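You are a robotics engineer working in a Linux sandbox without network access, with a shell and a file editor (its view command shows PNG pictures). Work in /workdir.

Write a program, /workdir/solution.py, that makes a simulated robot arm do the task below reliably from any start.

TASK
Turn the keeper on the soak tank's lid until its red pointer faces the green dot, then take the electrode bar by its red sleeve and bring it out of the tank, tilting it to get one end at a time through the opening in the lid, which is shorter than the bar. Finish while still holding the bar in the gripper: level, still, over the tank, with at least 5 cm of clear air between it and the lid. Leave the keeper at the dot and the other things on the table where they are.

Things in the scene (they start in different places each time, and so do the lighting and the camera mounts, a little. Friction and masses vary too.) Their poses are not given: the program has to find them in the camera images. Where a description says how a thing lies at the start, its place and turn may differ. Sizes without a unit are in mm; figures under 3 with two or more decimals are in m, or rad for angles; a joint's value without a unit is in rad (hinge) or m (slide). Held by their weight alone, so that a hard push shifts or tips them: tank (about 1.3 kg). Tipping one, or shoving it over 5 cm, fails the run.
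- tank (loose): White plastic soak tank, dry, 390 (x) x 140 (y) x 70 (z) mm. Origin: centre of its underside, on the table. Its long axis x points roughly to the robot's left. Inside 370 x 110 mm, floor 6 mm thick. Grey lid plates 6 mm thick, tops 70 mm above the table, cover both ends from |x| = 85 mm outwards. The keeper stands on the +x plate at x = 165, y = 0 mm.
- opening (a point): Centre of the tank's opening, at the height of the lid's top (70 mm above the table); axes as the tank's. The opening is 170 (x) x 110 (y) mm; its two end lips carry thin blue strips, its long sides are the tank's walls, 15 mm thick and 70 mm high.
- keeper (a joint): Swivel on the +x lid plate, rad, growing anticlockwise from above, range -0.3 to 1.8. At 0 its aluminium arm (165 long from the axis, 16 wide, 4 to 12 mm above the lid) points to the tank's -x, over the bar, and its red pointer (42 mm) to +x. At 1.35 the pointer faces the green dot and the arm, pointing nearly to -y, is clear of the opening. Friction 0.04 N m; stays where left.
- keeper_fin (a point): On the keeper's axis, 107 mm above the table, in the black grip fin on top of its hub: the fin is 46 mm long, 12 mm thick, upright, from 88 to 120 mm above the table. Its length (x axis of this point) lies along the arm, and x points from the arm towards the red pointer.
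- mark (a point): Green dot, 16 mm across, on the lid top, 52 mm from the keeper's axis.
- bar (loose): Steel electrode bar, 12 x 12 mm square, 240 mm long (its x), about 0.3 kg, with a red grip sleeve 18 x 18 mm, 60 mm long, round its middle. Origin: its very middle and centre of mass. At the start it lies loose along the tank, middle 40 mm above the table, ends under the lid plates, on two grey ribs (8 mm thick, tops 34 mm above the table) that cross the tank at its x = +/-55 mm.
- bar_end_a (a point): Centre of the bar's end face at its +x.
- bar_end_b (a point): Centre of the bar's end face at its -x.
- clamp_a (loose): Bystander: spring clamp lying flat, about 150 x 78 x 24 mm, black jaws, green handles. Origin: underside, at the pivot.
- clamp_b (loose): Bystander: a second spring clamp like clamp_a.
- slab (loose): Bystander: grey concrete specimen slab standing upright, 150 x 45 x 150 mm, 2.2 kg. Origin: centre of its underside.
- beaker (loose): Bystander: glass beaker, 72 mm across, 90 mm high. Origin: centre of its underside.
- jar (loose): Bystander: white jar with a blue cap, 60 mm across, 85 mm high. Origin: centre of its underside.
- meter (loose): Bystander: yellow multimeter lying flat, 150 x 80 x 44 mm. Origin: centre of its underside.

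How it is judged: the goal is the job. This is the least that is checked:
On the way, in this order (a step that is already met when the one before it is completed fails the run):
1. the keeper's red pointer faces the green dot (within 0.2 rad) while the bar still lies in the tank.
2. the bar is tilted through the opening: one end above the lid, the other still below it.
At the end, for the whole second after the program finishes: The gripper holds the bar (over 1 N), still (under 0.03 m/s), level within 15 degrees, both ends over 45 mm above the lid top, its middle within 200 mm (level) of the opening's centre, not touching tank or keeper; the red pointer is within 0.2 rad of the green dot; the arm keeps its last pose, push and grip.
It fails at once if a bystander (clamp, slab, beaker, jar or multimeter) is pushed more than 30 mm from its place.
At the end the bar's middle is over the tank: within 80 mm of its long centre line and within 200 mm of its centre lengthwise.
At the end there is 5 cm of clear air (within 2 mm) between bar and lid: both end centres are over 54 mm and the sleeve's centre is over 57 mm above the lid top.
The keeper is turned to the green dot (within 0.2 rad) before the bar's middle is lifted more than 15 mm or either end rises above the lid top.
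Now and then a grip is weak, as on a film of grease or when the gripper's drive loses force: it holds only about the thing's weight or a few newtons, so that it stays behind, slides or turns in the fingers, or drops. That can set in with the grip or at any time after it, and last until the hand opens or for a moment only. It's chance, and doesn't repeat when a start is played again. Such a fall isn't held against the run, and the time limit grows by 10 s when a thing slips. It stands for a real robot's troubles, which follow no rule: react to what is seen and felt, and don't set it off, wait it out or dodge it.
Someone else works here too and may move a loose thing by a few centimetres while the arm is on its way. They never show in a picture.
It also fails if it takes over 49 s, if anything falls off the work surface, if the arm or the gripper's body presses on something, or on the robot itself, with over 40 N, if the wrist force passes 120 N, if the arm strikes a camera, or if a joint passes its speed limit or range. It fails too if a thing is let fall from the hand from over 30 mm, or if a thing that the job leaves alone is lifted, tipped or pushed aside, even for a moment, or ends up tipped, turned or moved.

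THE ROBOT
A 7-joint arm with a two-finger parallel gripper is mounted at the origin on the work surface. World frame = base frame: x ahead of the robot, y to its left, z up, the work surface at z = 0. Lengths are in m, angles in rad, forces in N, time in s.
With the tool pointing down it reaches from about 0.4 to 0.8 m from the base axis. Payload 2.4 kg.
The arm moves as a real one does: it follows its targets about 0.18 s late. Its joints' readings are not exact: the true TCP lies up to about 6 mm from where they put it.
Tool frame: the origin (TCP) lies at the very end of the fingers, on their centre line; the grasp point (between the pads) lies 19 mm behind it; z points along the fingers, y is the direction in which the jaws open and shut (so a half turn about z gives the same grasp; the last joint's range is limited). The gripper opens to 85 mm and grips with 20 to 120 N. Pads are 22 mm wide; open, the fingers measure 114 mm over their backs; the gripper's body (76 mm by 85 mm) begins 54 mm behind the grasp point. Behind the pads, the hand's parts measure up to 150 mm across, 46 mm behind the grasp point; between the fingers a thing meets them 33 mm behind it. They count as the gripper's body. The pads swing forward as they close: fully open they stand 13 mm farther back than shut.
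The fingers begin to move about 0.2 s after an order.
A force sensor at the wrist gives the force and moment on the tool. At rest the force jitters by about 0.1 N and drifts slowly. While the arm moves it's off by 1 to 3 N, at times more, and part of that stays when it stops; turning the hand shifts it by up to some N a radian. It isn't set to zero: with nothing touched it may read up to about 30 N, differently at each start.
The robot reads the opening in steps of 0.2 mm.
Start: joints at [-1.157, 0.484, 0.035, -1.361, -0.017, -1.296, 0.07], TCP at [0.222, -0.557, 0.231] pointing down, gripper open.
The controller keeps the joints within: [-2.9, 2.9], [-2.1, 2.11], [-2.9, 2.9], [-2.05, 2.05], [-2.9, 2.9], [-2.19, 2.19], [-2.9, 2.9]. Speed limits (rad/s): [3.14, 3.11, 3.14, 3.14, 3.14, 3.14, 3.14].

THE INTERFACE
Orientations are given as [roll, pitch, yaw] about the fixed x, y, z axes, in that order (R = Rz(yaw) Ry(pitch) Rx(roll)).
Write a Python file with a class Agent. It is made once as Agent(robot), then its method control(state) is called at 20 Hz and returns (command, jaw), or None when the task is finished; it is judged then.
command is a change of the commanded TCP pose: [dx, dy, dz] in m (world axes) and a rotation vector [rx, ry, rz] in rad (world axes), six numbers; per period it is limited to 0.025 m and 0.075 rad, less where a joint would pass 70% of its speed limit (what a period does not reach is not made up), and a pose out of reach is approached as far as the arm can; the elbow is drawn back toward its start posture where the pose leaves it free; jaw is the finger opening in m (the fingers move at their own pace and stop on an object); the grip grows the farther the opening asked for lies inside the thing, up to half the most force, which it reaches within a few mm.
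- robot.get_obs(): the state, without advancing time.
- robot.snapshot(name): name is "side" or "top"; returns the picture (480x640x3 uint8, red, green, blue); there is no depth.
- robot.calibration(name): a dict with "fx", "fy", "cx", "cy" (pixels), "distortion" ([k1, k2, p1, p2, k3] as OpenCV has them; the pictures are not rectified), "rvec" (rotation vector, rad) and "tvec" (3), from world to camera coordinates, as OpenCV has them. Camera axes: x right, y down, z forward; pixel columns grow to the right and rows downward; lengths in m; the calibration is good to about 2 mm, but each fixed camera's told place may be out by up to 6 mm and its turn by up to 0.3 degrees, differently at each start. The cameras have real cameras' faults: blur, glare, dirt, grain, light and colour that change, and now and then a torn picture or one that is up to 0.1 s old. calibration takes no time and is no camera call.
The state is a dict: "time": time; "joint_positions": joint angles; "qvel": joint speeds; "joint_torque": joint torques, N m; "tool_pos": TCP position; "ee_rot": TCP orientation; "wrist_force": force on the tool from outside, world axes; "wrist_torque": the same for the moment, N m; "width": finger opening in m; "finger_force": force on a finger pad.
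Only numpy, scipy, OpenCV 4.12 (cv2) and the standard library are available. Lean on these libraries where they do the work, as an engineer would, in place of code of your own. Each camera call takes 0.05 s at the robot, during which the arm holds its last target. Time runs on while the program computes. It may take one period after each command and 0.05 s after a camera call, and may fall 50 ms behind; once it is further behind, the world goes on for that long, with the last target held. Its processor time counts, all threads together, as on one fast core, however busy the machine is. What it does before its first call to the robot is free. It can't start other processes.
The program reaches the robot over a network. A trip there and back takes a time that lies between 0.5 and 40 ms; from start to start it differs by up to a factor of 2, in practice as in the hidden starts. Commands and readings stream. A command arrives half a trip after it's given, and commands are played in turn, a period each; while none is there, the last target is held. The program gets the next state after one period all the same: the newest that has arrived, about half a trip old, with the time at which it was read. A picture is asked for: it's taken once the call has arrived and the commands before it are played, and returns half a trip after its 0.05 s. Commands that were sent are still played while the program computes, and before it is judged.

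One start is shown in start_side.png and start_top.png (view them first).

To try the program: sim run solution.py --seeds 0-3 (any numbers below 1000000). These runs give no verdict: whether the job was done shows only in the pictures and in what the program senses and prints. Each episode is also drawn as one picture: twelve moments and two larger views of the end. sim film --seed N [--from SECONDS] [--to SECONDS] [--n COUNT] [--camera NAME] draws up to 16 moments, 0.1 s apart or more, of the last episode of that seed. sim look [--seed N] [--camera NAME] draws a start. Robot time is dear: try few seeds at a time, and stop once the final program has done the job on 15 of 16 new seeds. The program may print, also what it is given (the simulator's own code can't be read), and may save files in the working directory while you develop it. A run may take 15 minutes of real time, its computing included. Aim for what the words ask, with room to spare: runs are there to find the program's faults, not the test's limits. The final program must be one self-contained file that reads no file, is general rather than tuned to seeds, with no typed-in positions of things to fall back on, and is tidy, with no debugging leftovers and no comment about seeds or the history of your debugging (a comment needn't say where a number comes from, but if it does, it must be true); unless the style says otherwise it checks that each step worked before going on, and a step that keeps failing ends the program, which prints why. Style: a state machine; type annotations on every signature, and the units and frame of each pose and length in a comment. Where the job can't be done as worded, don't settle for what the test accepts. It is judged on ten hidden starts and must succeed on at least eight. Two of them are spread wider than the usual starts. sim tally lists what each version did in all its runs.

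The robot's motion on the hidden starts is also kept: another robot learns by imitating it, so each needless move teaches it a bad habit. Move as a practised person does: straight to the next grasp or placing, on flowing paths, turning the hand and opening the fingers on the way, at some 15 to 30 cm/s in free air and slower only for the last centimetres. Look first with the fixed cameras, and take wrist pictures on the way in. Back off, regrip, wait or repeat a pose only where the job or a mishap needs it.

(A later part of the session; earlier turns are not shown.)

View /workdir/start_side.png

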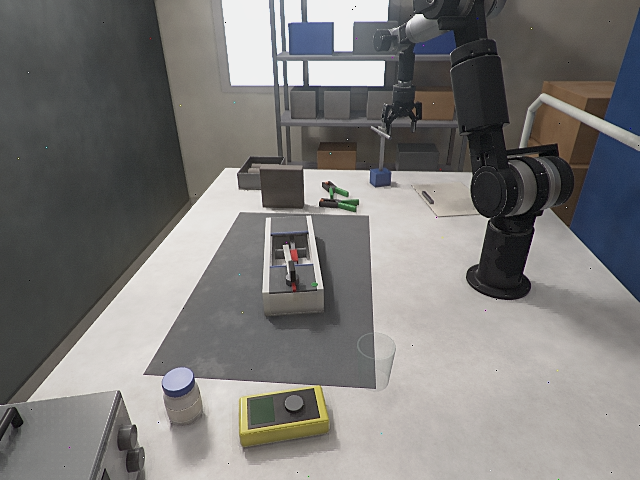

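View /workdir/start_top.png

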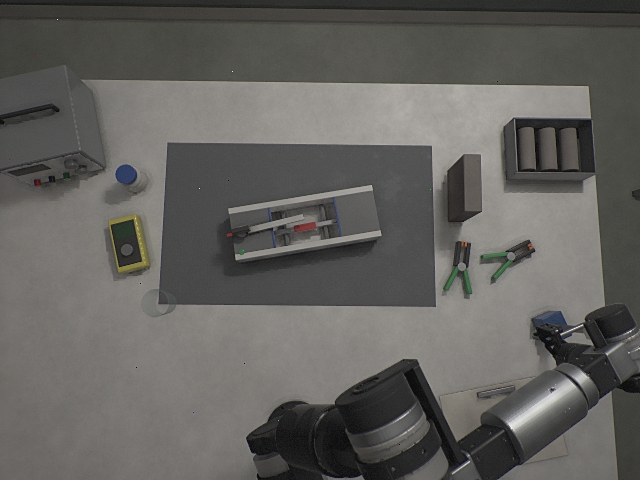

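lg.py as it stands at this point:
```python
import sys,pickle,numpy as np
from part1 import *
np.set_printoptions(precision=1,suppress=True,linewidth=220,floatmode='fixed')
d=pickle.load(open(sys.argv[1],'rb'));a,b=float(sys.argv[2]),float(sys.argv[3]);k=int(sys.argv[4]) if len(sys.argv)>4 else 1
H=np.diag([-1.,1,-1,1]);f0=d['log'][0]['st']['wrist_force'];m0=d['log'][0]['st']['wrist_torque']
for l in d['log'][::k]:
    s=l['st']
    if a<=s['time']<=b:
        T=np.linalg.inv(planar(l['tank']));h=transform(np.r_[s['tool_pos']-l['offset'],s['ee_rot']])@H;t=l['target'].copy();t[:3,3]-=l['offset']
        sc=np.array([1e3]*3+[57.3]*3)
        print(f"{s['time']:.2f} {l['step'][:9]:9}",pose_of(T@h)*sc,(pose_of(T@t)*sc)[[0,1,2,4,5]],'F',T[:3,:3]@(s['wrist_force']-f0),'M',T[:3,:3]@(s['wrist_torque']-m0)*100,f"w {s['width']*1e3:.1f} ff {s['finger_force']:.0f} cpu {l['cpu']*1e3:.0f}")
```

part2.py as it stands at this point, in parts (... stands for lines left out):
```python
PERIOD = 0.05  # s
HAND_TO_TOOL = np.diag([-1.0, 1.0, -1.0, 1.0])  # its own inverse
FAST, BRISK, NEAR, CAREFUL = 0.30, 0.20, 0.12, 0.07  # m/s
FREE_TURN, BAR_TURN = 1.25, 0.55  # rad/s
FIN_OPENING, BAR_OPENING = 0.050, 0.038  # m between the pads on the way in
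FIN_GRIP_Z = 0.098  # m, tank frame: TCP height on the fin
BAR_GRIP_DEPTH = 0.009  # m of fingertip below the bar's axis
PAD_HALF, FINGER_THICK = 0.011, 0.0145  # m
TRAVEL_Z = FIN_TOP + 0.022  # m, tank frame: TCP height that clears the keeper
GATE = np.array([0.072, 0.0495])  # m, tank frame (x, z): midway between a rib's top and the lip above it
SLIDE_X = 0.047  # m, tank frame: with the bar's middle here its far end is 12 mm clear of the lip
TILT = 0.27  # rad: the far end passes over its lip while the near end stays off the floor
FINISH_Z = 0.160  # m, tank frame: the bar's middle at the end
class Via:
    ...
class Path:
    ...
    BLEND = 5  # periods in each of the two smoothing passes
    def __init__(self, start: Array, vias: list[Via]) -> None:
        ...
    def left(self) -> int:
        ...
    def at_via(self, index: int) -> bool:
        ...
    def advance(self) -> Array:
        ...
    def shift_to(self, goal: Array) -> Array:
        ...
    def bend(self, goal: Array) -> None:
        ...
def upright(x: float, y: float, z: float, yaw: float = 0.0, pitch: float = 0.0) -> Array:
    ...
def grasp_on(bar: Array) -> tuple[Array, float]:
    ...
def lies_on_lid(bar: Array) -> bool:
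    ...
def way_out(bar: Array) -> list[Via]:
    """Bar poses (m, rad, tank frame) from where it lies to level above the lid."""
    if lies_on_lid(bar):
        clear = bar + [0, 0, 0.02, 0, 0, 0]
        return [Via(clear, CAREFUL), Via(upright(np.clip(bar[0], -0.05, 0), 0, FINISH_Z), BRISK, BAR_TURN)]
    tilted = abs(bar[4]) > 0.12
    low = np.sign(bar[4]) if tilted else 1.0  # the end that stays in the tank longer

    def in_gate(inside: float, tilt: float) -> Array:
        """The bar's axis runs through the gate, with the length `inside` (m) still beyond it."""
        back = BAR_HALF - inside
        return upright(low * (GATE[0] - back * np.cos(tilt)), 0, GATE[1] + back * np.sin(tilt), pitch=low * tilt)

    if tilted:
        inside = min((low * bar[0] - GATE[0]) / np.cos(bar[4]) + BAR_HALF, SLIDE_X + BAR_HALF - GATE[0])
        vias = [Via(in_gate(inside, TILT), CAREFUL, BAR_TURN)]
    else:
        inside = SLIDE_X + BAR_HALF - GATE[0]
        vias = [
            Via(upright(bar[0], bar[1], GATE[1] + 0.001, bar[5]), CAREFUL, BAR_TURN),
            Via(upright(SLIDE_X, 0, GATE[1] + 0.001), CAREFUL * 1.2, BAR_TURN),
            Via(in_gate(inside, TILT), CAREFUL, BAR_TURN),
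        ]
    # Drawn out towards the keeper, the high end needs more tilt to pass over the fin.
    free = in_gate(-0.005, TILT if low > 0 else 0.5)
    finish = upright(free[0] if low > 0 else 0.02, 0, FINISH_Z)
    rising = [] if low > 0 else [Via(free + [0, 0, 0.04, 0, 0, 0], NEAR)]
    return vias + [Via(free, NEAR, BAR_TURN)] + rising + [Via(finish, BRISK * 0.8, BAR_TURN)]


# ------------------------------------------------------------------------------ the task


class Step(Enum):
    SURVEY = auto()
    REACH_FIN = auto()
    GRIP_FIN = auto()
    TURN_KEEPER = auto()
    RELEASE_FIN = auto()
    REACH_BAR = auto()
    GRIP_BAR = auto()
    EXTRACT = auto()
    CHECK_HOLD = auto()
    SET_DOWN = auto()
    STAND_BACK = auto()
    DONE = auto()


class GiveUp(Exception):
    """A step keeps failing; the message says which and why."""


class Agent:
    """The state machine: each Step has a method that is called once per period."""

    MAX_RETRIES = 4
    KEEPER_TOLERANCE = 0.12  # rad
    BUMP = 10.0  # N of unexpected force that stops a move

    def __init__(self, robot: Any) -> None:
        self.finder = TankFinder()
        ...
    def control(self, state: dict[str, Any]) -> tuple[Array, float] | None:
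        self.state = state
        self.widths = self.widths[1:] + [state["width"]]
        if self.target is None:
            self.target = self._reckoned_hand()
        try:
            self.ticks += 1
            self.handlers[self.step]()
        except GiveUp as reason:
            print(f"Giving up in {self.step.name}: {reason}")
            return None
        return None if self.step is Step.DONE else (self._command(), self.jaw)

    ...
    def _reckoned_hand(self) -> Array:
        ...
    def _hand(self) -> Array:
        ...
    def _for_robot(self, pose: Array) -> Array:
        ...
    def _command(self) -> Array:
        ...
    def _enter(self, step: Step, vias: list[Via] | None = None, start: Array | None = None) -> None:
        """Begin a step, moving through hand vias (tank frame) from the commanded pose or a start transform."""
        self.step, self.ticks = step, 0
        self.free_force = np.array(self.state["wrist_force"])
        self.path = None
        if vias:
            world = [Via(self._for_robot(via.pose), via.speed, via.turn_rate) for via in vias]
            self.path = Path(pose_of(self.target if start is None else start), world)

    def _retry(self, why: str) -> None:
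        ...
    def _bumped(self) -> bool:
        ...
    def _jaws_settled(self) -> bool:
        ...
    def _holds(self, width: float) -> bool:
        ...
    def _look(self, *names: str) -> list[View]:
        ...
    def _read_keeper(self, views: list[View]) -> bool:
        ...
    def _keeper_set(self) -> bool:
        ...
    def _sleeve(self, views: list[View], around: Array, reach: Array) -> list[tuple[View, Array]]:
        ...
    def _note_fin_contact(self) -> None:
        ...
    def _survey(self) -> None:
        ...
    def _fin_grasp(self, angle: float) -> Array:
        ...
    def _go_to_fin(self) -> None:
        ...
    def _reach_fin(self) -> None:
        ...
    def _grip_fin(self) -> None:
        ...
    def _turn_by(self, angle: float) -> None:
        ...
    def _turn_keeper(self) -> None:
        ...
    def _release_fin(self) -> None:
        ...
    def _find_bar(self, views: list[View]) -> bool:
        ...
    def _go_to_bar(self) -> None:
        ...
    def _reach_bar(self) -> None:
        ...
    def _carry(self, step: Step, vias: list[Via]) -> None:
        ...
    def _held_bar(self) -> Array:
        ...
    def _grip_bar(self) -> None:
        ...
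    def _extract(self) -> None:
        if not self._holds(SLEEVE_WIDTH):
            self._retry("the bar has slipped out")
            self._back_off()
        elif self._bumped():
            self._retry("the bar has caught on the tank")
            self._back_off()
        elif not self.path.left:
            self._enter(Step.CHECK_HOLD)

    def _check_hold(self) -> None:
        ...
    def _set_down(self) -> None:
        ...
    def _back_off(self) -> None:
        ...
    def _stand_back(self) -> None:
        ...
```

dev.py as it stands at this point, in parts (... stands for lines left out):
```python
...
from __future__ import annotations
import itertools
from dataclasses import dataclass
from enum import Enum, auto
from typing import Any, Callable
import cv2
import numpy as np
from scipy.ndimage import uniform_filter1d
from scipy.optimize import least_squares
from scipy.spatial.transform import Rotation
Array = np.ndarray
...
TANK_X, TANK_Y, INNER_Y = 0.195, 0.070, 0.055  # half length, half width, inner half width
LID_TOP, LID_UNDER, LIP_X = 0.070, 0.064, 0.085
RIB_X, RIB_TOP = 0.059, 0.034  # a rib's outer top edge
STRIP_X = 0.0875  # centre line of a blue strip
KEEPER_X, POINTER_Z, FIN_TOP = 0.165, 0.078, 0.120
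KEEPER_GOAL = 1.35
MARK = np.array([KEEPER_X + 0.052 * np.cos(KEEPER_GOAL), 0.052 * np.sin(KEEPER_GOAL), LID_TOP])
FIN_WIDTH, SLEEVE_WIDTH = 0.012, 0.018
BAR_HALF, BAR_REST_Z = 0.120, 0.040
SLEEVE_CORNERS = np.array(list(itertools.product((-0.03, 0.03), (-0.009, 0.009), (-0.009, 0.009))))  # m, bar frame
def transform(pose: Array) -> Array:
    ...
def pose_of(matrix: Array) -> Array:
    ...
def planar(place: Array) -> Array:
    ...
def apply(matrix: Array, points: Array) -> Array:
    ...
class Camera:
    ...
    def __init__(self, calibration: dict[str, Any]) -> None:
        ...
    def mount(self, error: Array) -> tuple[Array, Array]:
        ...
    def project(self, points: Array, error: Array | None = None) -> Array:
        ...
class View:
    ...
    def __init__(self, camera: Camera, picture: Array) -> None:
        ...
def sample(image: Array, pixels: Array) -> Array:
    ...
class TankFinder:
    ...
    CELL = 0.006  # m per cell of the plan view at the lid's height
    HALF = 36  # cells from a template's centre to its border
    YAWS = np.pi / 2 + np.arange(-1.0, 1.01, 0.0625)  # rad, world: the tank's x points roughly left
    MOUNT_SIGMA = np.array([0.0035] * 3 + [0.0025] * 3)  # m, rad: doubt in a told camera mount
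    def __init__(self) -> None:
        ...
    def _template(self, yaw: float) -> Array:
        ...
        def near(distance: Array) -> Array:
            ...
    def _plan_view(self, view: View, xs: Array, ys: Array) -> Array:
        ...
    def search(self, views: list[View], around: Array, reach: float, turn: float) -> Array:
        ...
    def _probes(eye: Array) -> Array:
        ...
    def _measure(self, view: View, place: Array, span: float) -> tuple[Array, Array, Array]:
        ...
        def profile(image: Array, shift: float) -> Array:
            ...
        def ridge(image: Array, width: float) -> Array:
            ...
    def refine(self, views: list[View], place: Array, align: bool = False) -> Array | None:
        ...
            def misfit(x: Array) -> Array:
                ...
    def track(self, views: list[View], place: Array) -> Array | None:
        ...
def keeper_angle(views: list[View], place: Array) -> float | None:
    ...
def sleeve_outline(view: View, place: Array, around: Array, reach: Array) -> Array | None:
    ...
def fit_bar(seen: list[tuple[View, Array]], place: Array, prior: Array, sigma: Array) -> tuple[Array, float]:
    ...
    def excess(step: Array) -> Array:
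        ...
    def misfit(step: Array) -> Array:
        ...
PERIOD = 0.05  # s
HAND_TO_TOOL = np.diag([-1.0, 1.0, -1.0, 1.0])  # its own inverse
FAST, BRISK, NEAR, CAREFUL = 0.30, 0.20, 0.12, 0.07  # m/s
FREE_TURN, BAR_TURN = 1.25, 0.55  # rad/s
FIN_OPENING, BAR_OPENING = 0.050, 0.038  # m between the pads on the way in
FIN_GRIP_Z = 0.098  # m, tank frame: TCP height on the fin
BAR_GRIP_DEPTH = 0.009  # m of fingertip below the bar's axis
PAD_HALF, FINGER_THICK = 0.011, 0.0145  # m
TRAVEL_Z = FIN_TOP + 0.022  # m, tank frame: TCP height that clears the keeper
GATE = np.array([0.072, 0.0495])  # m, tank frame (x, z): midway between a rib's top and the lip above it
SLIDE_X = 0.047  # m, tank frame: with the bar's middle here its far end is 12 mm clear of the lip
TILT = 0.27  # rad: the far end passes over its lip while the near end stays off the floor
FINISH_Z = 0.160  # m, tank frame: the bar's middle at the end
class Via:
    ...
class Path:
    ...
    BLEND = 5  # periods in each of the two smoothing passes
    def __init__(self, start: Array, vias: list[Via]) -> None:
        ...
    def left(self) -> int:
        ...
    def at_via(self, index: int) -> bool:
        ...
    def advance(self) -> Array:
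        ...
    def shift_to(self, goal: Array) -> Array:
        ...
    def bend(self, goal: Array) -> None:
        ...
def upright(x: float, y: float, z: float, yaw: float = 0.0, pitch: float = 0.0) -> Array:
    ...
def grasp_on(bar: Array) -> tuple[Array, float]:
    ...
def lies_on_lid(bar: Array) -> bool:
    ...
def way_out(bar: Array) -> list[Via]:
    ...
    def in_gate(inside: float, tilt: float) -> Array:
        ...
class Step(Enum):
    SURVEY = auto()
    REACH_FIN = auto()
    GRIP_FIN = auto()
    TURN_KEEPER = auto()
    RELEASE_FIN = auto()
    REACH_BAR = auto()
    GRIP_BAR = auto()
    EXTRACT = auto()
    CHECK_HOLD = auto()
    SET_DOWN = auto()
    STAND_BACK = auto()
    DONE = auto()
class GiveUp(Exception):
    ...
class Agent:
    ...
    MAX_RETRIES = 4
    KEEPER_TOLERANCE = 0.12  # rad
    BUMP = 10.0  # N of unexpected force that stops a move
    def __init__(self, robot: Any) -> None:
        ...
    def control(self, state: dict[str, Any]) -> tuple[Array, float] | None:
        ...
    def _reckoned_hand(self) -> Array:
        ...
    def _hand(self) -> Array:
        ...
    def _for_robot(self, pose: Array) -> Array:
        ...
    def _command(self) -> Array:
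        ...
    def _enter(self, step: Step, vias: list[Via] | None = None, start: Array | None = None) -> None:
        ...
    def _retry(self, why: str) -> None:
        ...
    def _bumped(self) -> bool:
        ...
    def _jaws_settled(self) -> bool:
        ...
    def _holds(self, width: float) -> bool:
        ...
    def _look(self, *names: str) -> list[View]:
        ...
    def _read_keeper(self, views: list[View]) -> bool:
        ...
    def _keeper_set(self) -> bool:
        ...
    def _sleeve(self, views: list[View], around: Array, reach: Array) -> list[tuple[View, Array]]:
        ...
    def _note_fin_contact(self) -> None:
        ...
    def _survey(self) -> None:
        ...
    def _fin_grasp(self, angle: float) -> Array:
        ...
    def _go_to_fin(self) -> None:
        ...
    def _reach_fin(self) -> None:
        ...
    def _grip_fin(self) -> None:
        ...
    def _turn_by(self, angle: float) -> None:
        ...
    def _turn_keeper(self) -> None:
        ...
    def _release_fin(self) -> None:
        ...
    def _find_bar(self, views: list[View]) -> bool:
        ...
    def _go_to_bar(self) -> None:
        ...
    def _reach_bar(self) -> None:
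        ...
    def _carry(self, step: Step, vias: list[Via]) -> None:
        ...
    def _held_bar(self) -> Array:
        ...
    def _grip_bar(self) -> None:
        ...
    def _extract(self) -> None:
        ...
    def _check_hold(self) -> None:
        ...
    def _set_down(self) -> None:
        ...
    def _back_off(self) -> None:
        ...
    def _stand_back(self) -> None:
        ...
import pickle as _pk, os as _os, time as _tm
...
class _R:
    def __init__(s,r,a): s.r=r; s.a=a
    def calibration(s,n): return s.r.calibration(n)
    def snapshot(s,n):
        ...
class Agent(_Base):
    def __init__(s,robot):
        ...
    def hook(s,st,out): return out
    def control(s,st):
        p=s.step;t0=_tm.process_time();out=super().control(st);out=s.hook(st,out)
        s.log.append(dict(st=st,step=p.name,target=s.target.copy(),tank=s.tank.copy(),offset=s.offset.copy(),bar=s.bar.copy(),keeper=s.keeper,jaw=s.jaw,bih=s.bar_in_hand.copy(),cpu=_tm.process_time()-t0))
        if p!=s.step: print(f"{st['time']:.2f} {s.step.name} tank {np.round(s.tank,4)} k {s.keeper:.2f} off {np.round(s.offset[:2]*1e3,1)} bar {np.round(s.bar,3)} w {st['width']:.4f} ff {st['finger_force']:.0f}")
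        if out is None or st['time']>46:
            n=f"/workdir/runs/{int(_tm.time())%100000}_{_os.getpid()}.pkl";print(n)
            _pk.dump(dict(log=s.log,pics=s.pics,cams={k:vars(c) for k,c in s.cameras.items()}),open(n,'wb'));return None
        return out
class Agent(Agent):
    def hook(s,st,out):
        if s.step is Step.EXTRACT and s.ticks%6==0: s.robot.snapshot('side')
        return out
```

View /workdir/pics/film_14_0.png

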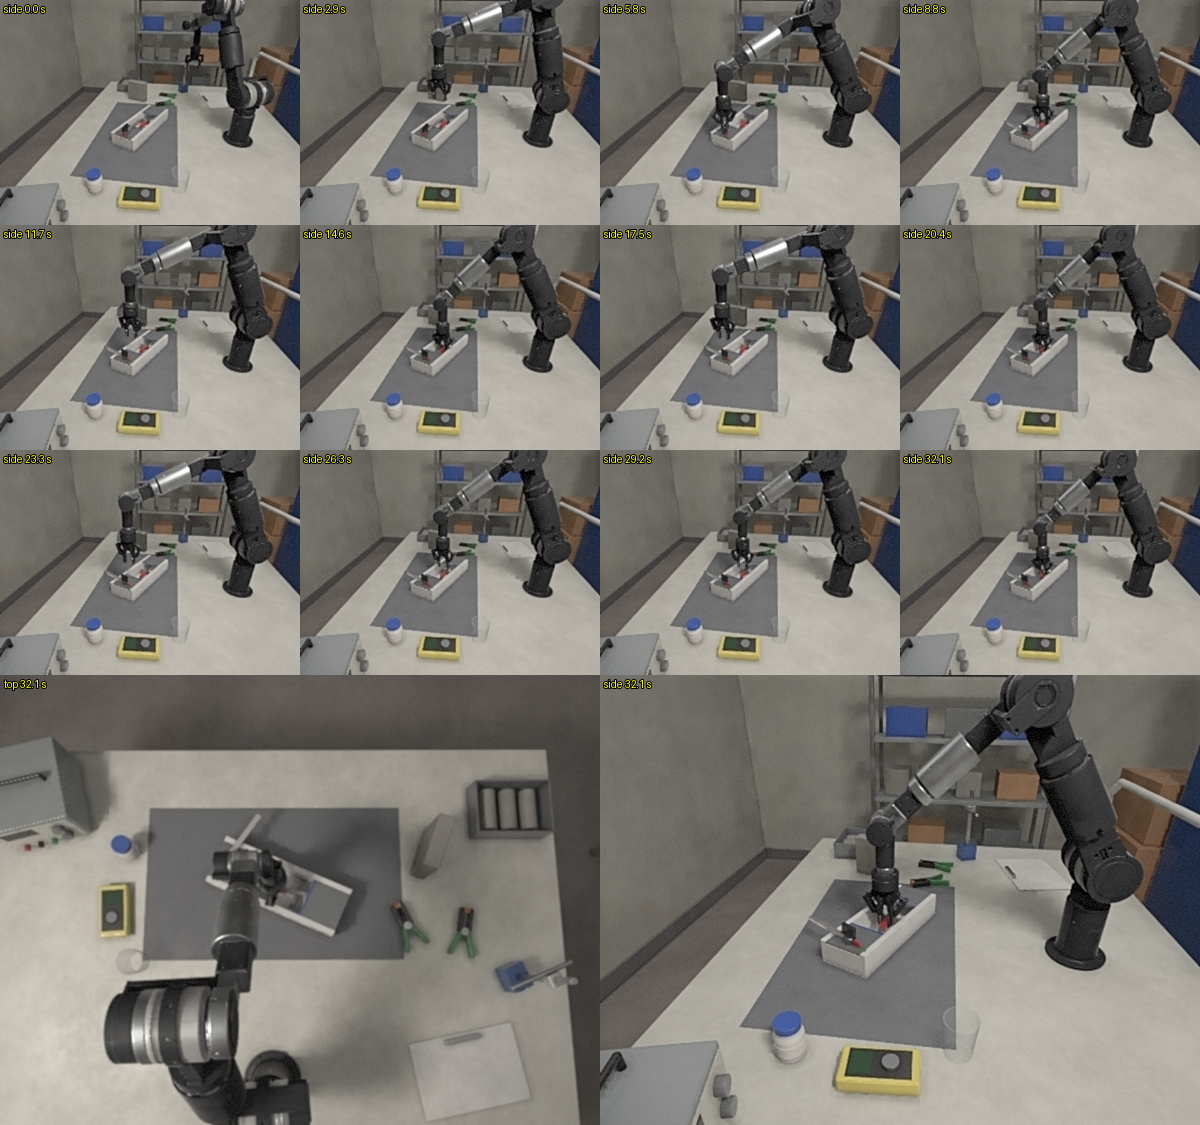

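```bash
cd /workdir; python3 - <<'E'
s=open('part2.py').read()
s=s.replace('''        self.free_force = np.array(self.state["wrist_force"])
        self.path = None''','''        self.path = None''')
s=s.replace('''            self.target = self._reckoned_hand()
''','''            self.target = self._reckoned_hand()
            self.free_force = np.array(state["wrist_force"])
''')
s=s.replace("elif self._bumped():\n            self._retry(\"the bar has caught","elif self.ticks > 8 and self._bumped():\n            self._retry(\"the bar has caught")
s=s.replace("MAX_RETRIES = 4","MAX_RETRIES = 1")
open('part2.py','w').write(s)
E
cat part1.py part2.py devtail.py > dev.py; echo "class Agent(Agent):" >> dev.py; cat look_tail.py >> dev.py; sim run dev.py --seeds 0-3
```

```text
seed 0: ran (14.77 s)
  peaks (forces smoothed over 0.04 s; joint_speed as a share of its limit): {'wrist_N': 14.83, 'joint_speed': 0.36}
  printed:
    0.00 REACH_FIN tank [ 0.5384 -0.0196  1.1622] k 0.07 off [0. 0.] bar [0.   0.   0.04 0.   0.   0.  ] w 0.0855 ff 0
    4.05 GRIP_FIN tank [ 0.5381 -0.02    1.1648] k 0.04 off [0. 0.] bar [0.   0.   0.04 0.   0.   0.  ] w 0.0500 ff 0
    4.65 TURN_KEEPER tank [ 0.5376 -0.02    1.1696] k 0.04 off [ 1.1 -0.4] bar [0.   0.   0.04 0.   0.   0.  ] w 0.0107 ff 60
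    6.17 RELEASE_FIN tank [ 0.5376 -0.02    1.1696] k 0.04 off [ 1.1 -0.4] bar [0.   0.   0.04 0.   0.   0.  ] w 0.0107 ff 61
    6.45 REACH_BAR tank [ 0.5405 -0.0178  1.1525] k 1.36 off [-0.7 -5. ] bar [ 0.004  0.009  0.04  -0.001 -0.004  0.087] w 0.0191 ff 0
    9.01 GRIP_BAR tank [ 0.5404 -0.018   1.1536] k 1.39 off [-0.7 -5. ] bar [ 0.004  0.009  0.04  -0.001 -0.004  0.087] w 0.0379 ff 0
    9.51 EXTRACT tank [ 0.5404 -0.018   1.1536] k 1.39 off [-0.7 -5. ] bar [ 0.004  0.009  0.04  -0.001 -0.004  0.087] w 0.0166 ff 60
    13.07 CHECK_HOLD tank [ 0.5404 -0.018   1.1536] k 1.39 off [-0.7 -5. ] bar [ 0.004  0.009  0.04  -0.001 -0.004  0.087] w 0.0166 ff 59
    13.32 DONE tank [ 0.5406 -0.0179  1.1517] k 1.39 off [-0.7 -5. ] bar [ 0.004  0.009  0.04  -0.001 -0.004  0.087] w 0.0166 ff 59
    /workdir/runs/16864_7974.pkl
seed 1: ran (15.41 s)
  peaks (forces smoothed over 0.04 s; joint_speed as a share of its limit): {'wrist_N': 9.89, 'joint_speed': 0.36}
  printed:
    0.00 REACH_FIN tank [0.6435 0.0971 1.6632] k 0.05 off [0. 0.] bar [0.   0.   0.04 0.   0.   0.  ] w 0.0855 ff 0
    4.47 GRIP_FIN tank [0.6435 0.0968 1.6638] k 0.04 off [0. 0.] bar [0.   0.   0.04 0.   0.   0.  ] w 0.0500 ff 0
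    5.07 TURN_KEEPER tank [0.6426 0.0959 1.6739] k 0.04 off [2.8 0.4] bar [0.   0.   0.04 0.   0.   0.  ] w 0.0107 ff 60
    6.63 RELEASE_FIN tank [0.6426 0.0959 1.6739] k 0.04 off [2.8 0.4] bar [0.   0.   0.04 0.   0.   0.  ] w 0.0107 ff 61
    6.92 REACH_BAR tank [0.6451 0.1014 1.6446] k 1.37 off [ 3.9 -8.5] bar [-0.002 -0.001  0.04  -0.001 -0.003 -0.002] w 0.0191 ff 0
    9.53 GRIP_BAR tank [0.6452 0.1009 1.6453] k 1.42 off [ 3.9 -8.5] bar [-0.002 -0.001  0.04  -0.001 -0.003 -0.002] w 0.0379 ff 0
    10.03 EXTRACT tank [0.6452 0.1009 1.6453] k 1.42 off [ 3.9 -8.5] bar [-0.002 -0.001  0.04  -0.001 -0.003 -0.002] w 0.0166 ff 61
    13.72 CHECK_HOLD tank [0.6452 0.1009 1.6453] k 1.42 off [ 3.9 -8.5] bar [-0.002 -0.001  0.04  -0.001 -0.003 -0.002] w 0.0166 ff 60
    13.97 DONE tank [0.6451 0.1014 1.6447] k 1.42 off [ 3.9 -8.5] bar [-0.002 -0.001  0.04  -0.001 -0.003 -0.002] w 0.0166 ff 60
    /workdir/runs/16867_7977.pkl
seed 2: ran (15.39 s, 0.05 s of it while the program computed)
  peaks (forces smoothed over 0.04 s; joint_speed as a share of its limit): {'wrist_N': 14.55, 'joint_speed': 0.36}
  printed:
    0.00 REACH_FIN tank [0.5333 0.064  1.5942] k -0.06 off [0. 0.] bar [0.   0.   0.04 0.   0.   0.  ] w 0.0855 ff 0
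    4.29 GRIP_FIN tank [0.5333 0.0641 1.5931] k -0.06 off [0. 0.] bar [0.   0.   0.04 0.   0.   0.  ] w 0.0500 ff 0
    4.89 TURN_KEEPER tank [0.5349 0.0641 1.577 ] k -0.06 off [-4.7  0.2] bar [0.   0.   0.04 0.   0.   0.  ] w 0.0107 ff 61
    6.53 RELEASE_FIN tank [0.5349 0.0641 1.577 ] k -0.06 off [-4.7  0.2] bar [0.   0.   0.04 0.   0.   0.  ] w 0.0107 ff 61
    6.83 REACH_BAR tank [0.5385 0.067  1.5436] k 1.36 off [-5.  -6.6] bar [ 0.002  0.004  0.04  -0.001 -0.003 -0.031] w 0.0204 ff 0
    9.45 GRIP_BAR tank [0.5384 0.0674 1.5448] k 1.40 off [-5.  -6.6] bar [ 0.002  0.004  0.04  -0.001 -0.003 -0.031] w 0.0379 ff 0
    9.95 EXTRACT tank [0.5384 0.0674 1.5448] k 1.40 off [-5.  -6.6] bar [ 0.002  0.004  0.04  -0.001 -0.003 -0.031] w 0.0166 ff 61
    13.68 CHECK_HOLD tank [0.5384 0.0674 1.5448] k 1.40 off [-5.  -6.6] bar [ 0.002  0.004  0.04  -0.001 -0.003 -0.031] w 0.0166 ff 59
    13.93 DONE tank [0.5385 0.0672 1.545 ] k 1.40 off [-5.  -6.6] bar [ 0.002  0.004  0.04  -0.001 -0.003 -0.031] w 0.0166 ff 59
    /workdir/runs/16867_7976.pkl
seed 3: ran (15.17 s)
  peaks (forces smoothed over 0.04 s; joint_speed as a share of its limit): {'wrist_N': 11.5, 'joint_speed': 0.36}
  printed:
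    0.00 REACH_FIN tank [0.5719 0.0324 1.7017] k 0.11 off [0. 0.] bar [0.   0.   0.04 0.   0.   0.  ] w 0.0855 ff 0
    4.17 GRIP_FIN tank [0.572  0.0323 1.7024] k 0.11 off [0. 0.] bar [0.   0.   0.04 0.   0.   0.  ] w 0.0500 ff 0
    4.77 TURN_KEEPER tank [0.5716 0.0331 1.7035] k 0.11 off [0.3 0.1] bar [0.   0.   0.04 0.   0.   0.  ] w 0.0107 ff 60
    6.24 RELEASE_FIN tank [0.5716 0.0331 1.7035] k 0.11 off [0.3 0.1] bar [0.   0.   0.04 0.   0.   0.  ] w 0.0107 ff 61
    6.53 REACH_BAR tank [0.5727 0.0329 1.6935] k 1.34 off [ 0.9 -2.2] bar [-0.006 -0.002  0.04  -0.001 -0.003 -0.046] w 0.0204 ff 0
    9.15 GRIP_BAR tank [0.5727 0.0326 1.6937] k 1.34 off [ 0.9 -2.2] bar [-0.006 -0.002  0.04  -0.001 -0.003 -0.046] w 0.0379 ff 0
    9.65 EXTRACT tank [0.5727 0.0326 1.6937] k 1.34 off [ 0.9 -2.2] bar [-0.006 -0.002  0.04  -0.001 -0.003 -0.046] w 0.0166 ff 62
    13.47 CHECK_HOLD tank [0.5727 0.0326 1.6937] k 1.34 off [ 0.9 -2.2] bar [-0.006 -0.002  0.04  -0.001 -0.003 -0.046] w 0.0166 ff 60
    13.72 DONE tank [0.5726 0.0329 1.693 ] k 1.34 off [ 0.9 -2.2] bar [-0.006 -0.002  0.04  -0.001 -0.003 -0.046] w 0.0166 ff 60
    /workdir/runs/16867_7979.pkl
seed 0 drawn, picture: /workdir/pics/film_18_0.png
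seed 1 drawn, picture: /workdir/pics/film_18_1.png
seed 2 drawn, picture: /workdir/pics/film_18_2.png
seed 3 drawn, picture: /workdir/pics/film_18_3.png
4 run
```

```bash
cd /workdir; cat > pv.py <<'E'
import sys,pickle,numpy as np,glob
exec(open('part1.py').read()+open('part2.py').read())
def load(f):
    d=pickle.load(open(f,'rb'));cams={}
    for k,v in d['cams'].items():
        c=Camera.__new__(Camera);c.__dict__.update(v);cams[k]=c
    return d,cams
def hand(l):
    s=l['st'];return np.linalg.inv(planar(l['tank']))@transform(np.r_[s['tool_pos']-l['offset'],s['ee_rot']])@HAND_TO_TOOL
if __name__=='__main__':
  rows=[]
  for f in sys.argv[1:]:
    d,cams=load(f);t=[]
    for i,n,im in d['pics']:
        l=d['log'][min(i+1,len(d['log'])-1)]
        if l['step'] in('EXTRACT','CHECK_HOLD') or (l['step']=='REACH_BAR'):
            B=planar(l['tank'])@hand(l)@l['bih'];c=cams[n]
            if l['step']=='REACH_BAR': B=planar(l['tank'])@transform(l['bar'])
            o=c.project(B[:3,3]).astype(int)-[32,45]
            z=cv2.resize(im[o[1]:o[1]+80,o[0]:o[0]+64,::-1],None,fx=4,fy=4,interpolation=cv2.INTER_CUBIC)
            h=cv2.convexHull(((c.project(apply(B,SLEEVE_CORNERS))-o+.5)*4-.5).round().astype(np.int32));cv2.polylines(z,[h],True,(0,255,255))
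            t.append(z)
    t=t[:2]+t[3:-2:2][:3]+t[-2:];rows.append(np.hstack(t+[t[0]*0]*(7-len(t))))
  cv2.imwrite('v.png',np.vstack(rows))
E
python3 pv.py runs/16864_7974.pkl runs/16867_797{7,6,9}.pkl;python3 lg.py runs/16867_7976.pkl 9.7 14 2
```

View /workdir/v.png

View /workdir/pics/film_18_0.png

```text
9.75 GRIP_BAR  [ 2.2  3.4 31.9 -0.0  0.0 -1.8] [ 2.2  3.5 30.8  0.0 -1.8] F [-0.3 -0.0  0.1] M [-1.7 11.4  0.7] w 28.5 ff 0 cpu 0
9.85 GRIP_BAR  [ 2.2  3.3 31.8 -0.0  0.0 -1.8] [ 2.2  3.5 30.8  0.0 -1.8] F [ 1.3  0.7 14.0] M [  9.6 -15.8   9.9] w 16.6 ff 61 cpu 0
9.95 GRIP_BAR  [ 2.2  3.3 31.8 -0.0  0.1 -1.8] [ 2.2  3.5 30.9  0.0 -1.8] F [ 0.4  3.5 14.4] M [61.9  1.6  5.2] w 16.6 ff 61 cpu 20
10.13 EXTRACT   [ 2.2  3.3 31.8  0.0  0.1 -1.8] [ 2.2  3.5 32.2  0.0 -1.8] F [-0.0  4.4 13.4] M [80.8  6.0  6.1] w 16.6 ff 61 cpu 0
10.23 EXTRACT   [ 2.2  3.3 31.9  0.0  0.1 -1.8] [ 2.7  3.4 35.3  0.1 -1.8] F [-0.1  3.2  9.7] M [55.0  7.2  7.7] w 16.6 ff 61 cpu 1
10.33 EXTRACT   [ 2.2  3.3 32.0 -0.0  0.1 -1.8] [ 4.9  3.2 39.1  0.2 -1.7] F [-0.4 -0.2 -3.5] M [-4.1 11.0  0.2] w 16.6 ff 59 cpu 14
10.52 EXTRACT   [ 2.0  4.7 35.0  0.2  0.2 -1.8] [10.1  2.7 41.7  0.2 -1.5] F [-0.2 -0.2 -3.8] M [-4.3 14.4  1.5] w 16.6 ff 59 cpu 0
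10.62 EXTRACT   [ 3.0  4.6 37.6  0.2  0.3 -1.8] [17.5  2.2 42.5  0.2 -1.2] F [-0.6 -0.2 -4.0] M [-1.7 18.1  1.5] w 16.6 ff 59 cpu 0
10.72 EXTRACT   [ 7.4  3.4 40.5  0.1  0.3 -1.6] [25.8  1.6 42.5  0.3 -0.8] F [ 0.2 -0.2 -3.3] M [-2.3 14.4  2.2] w 16.6 ff 59 cpu 11
10.89 EXTRACT   [18.8  2.0 43.0 -0.0  0.3 -1.1] [34.0  1.0 42.5  0.3 -0.5] F [-0.0  0.4 -2.6] M [-2.8  8.6  0.6] w 16.6 ff 59 cpu 0
10.99 EXTRACT   [23.8  1.6 43.8 -0.1  0.3 -0.9] [40.9  0.4 42.8  0.9 -0.2] F [-0.6 -0.2 -3.4] M [-1.8 14.2  1.7] w 16.6 ff 59 cpu 0
11.09 EXTRACT   [30.6  0.9 44.1 -0.1  0.4 -0.7] [45.0  0.1 43.4  2.4 -0.1] F [-0.2  0.8 -3.1] M [-3.4 12.7  2.3] w 16.6 ff 59 cpu 13
11.27 EXTRACT   [42.4  0.5 43.6 -0.0  1.1 -0.1] [46.4  0.0 44.3  5.0 -0.0] F [ 0.6  0.1 -3.8] M [-2.6  1.4  0.3] w 16.6 ff 59 cpu 0
11.37 EXTRACT   [44.6  0.6 43.8  0.1  2.2 -0.1] [46.3 -0.0 45.5  8.0 -0.0] F [-1.0  0.3 -3.8] M [0.1 5.6 1.4] w 16.6 ff 59 cpu 0
11.47 EXTRACT   [45.5  0.4 44.6  0.1  4.2 -0.1] [45.8  0.0 46.8 11.1 -0.0] F [-0.4 -0.3 -3.4] M [-3.2  3.6  1.8] w 16.6 ff 59 cpu 11
11.64 EXTRACT   [47.5  0.3 45.7  0.1  8.2  0.2] [43.3 -0.0 48.4 13.6 -0.0] F [ 0.2  0.1 -4.0] M [-3.6 -9.8  3.8] w 16.6 ff 59 cpu 0
11.74 EXTRACT   [47.0  0.5 46.7  0.1 10.3  0.1] [37.1 -0.0 50.7 15.1 -0.0] F [ 0.4  0.1 -3.1] M [ -1.4 -10.1   0.8] w 16.6 ff 59 cpu 0
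11.84 EXTRACT   [45.2  0.4 48.0  0.1 12.4  0.2] [27.4 -0.0 53.5 15.7 -0.0] F [-0.3 -0.2 -3.4] M [ -2.4 -19.1   2.1] w 16.6 ff 59 cpu 11
12.03 EXTRACT   [36.2  0.3 51.3  0.1 14.9  0.1] [16.1 -0.0 56.7 15.7 -0.0] F [ 0.0  0.4 -3.8] M [  0.2 -19.3   1.0] w 16.6 ff 59 cpu 0
12.12 EXTRACT   [31.0 -0.7 53.0 -0.0 15.4  0.1] [ 4.5 -0.0 59.9 15.7 -0.0] F [ 0.6 -0.8 -4.5] M [ -4.7 -27.9   1.6] w 16.6 ff 59 cpu 0
12.22 EXTRACT   [21.7 -0.1 55.6  0.1 15.7  0.2] [-7.1 -0.0 63.1 15.7 -0.0] F [-0.7 -1.6 -3.5] M [ -1.9 -24.2   0.0] w 16.6 ff 59 cpu 12
12.40 EXTRACT   [ 2.9  0.1 61.1  0.0 15.8 -0.1] [-18.6  -0.0  66.3  15.7  -0.0] F [ 0.2  0.2 -2.7] M [ -2.1 -15.2   1.8] w 16.6 ff 59 cpu 0
12.50 EXTRACT   [-4.3 -0.2 63.1  0.0 15.8 -0.0] [-30.1  -0.0  69.6  15.7  -0.0] F [-0.9 -0.3 -3.7] M [ -2.7 -25.9   1.5] w 16.6 ff 59 cpu 1
12.60 EXTRACT   [-14.0  -0.0  65.6   0.0  15.8   0.0] [-40.1  -0.0  74.4  15.3  -0.0] F [-0.5  0.6 -3.9] M [ -2.3 -22.0   1.4] w 16.6 ff 59 cpu 12
12.78 EXTRACT   [-31.4   0.0  71.1   0.0  15.7  -0.1] [-46.9  -0.0  82.6  14.0   0.0] F [ 0.3 -0.6 -3.4] M [ -1.0 -15.5   1.7] w 16.6 ff 59 cpu 1
12.88 EXTRACT   [-38.5  -0.3  74.4  -0.0  15.5   0.0] [-49.5  -0.0  95.1  11.7  -0.0] F [ 1.4  0.4 -3.1] M [ -0.4 -20.3   0.5] w 16.6 ff 59 cpu 0
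12.97 EXTRACT   [-44.8  -0.1  80.6   0.0  14.5   0.0] [-49.7  -0.0 110.1   8.7  -0.0] F [-0.7 -0.2 -4.2] M [ -2.4 -16.5   0.7] w 16.6 ff 59 cpu 13
13.15 EXTRACT   [-51.1   0.8  97.4   0.0  11.5  -0.1] [-49.2  -0.0 125.6   5.6  -0.0] F [-0.6 -1.1 -2.8] M [-4.9 -7.8  2.0] w 16.6 ff 59 cpu 0
13.25 EXTRACT   [-51.5   1.4 106.3   0.2   9.6  -0.1] [-48.9  -0.0 139.0   2.9  -0.0] F [ 1.5  0.1 -3.8] M [ -1.8 -10.1   0.4] w 16.6 ff 59 cpu 0
13.35 EXTRACT   [-51.3   1.6 118.7   0.2   7.0  -0.1] [-48.6  -0.0 147.8   1.1  -0.0] F [ 0.4 -0.2 -5.3] M [-2.3 -3.6  0.4] w 16.6 ff 59 cpu 11
13.53 EXTRACT   [-51.9   0.3 140.0  -0.1   3.1  -0.2] [-48.5  -0.0 151.4   0.4  -0.0] F [ 0.1 -0.3 -3.0] M [-6.7  7.7 -0.1] w 16.6 ff 59 cpu 0
13.63 EXTRACT   [-50.8   0.7 145.2   0.0   1.9  -0.2] [-48.5  -0.0 152.0   0.3  -0.0] F [-0.9  0.2 -3.3] M [-1.0  8.0  1.5] w 16.6 ff 59 cpu 0
13.73 CHECK_HOL [-49.7   0.5 149.1   0.0   1.0  -0.1] [-48.5  -0.0 152.0   0.3  -0.0] F [-0.3  0.1 -3.6] M [-2.4  8.6  0.6] w 16.6 ff 59 cpu 0
13.83 CHECK_HOL [-49.2   0.2 151.1   0.0   0.6  -0.0] [-48.5  -0.0 152.0   0.3  -0.0] F [-0.5  0.0 -3.2] M [-2.7 10.6  0.3] w 16.6 ff 59 cpu 0
13.93 CHECK_HOL [-48.6   0.4 151.8   0.1   0.4  -0.0] [-48.3   0.1 152.0   0.3  -0.0] F [-0.2 -0.1 -3.6] M [-2.0 10.2  1.2] w 16.6 ff 59 cpu 102
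```

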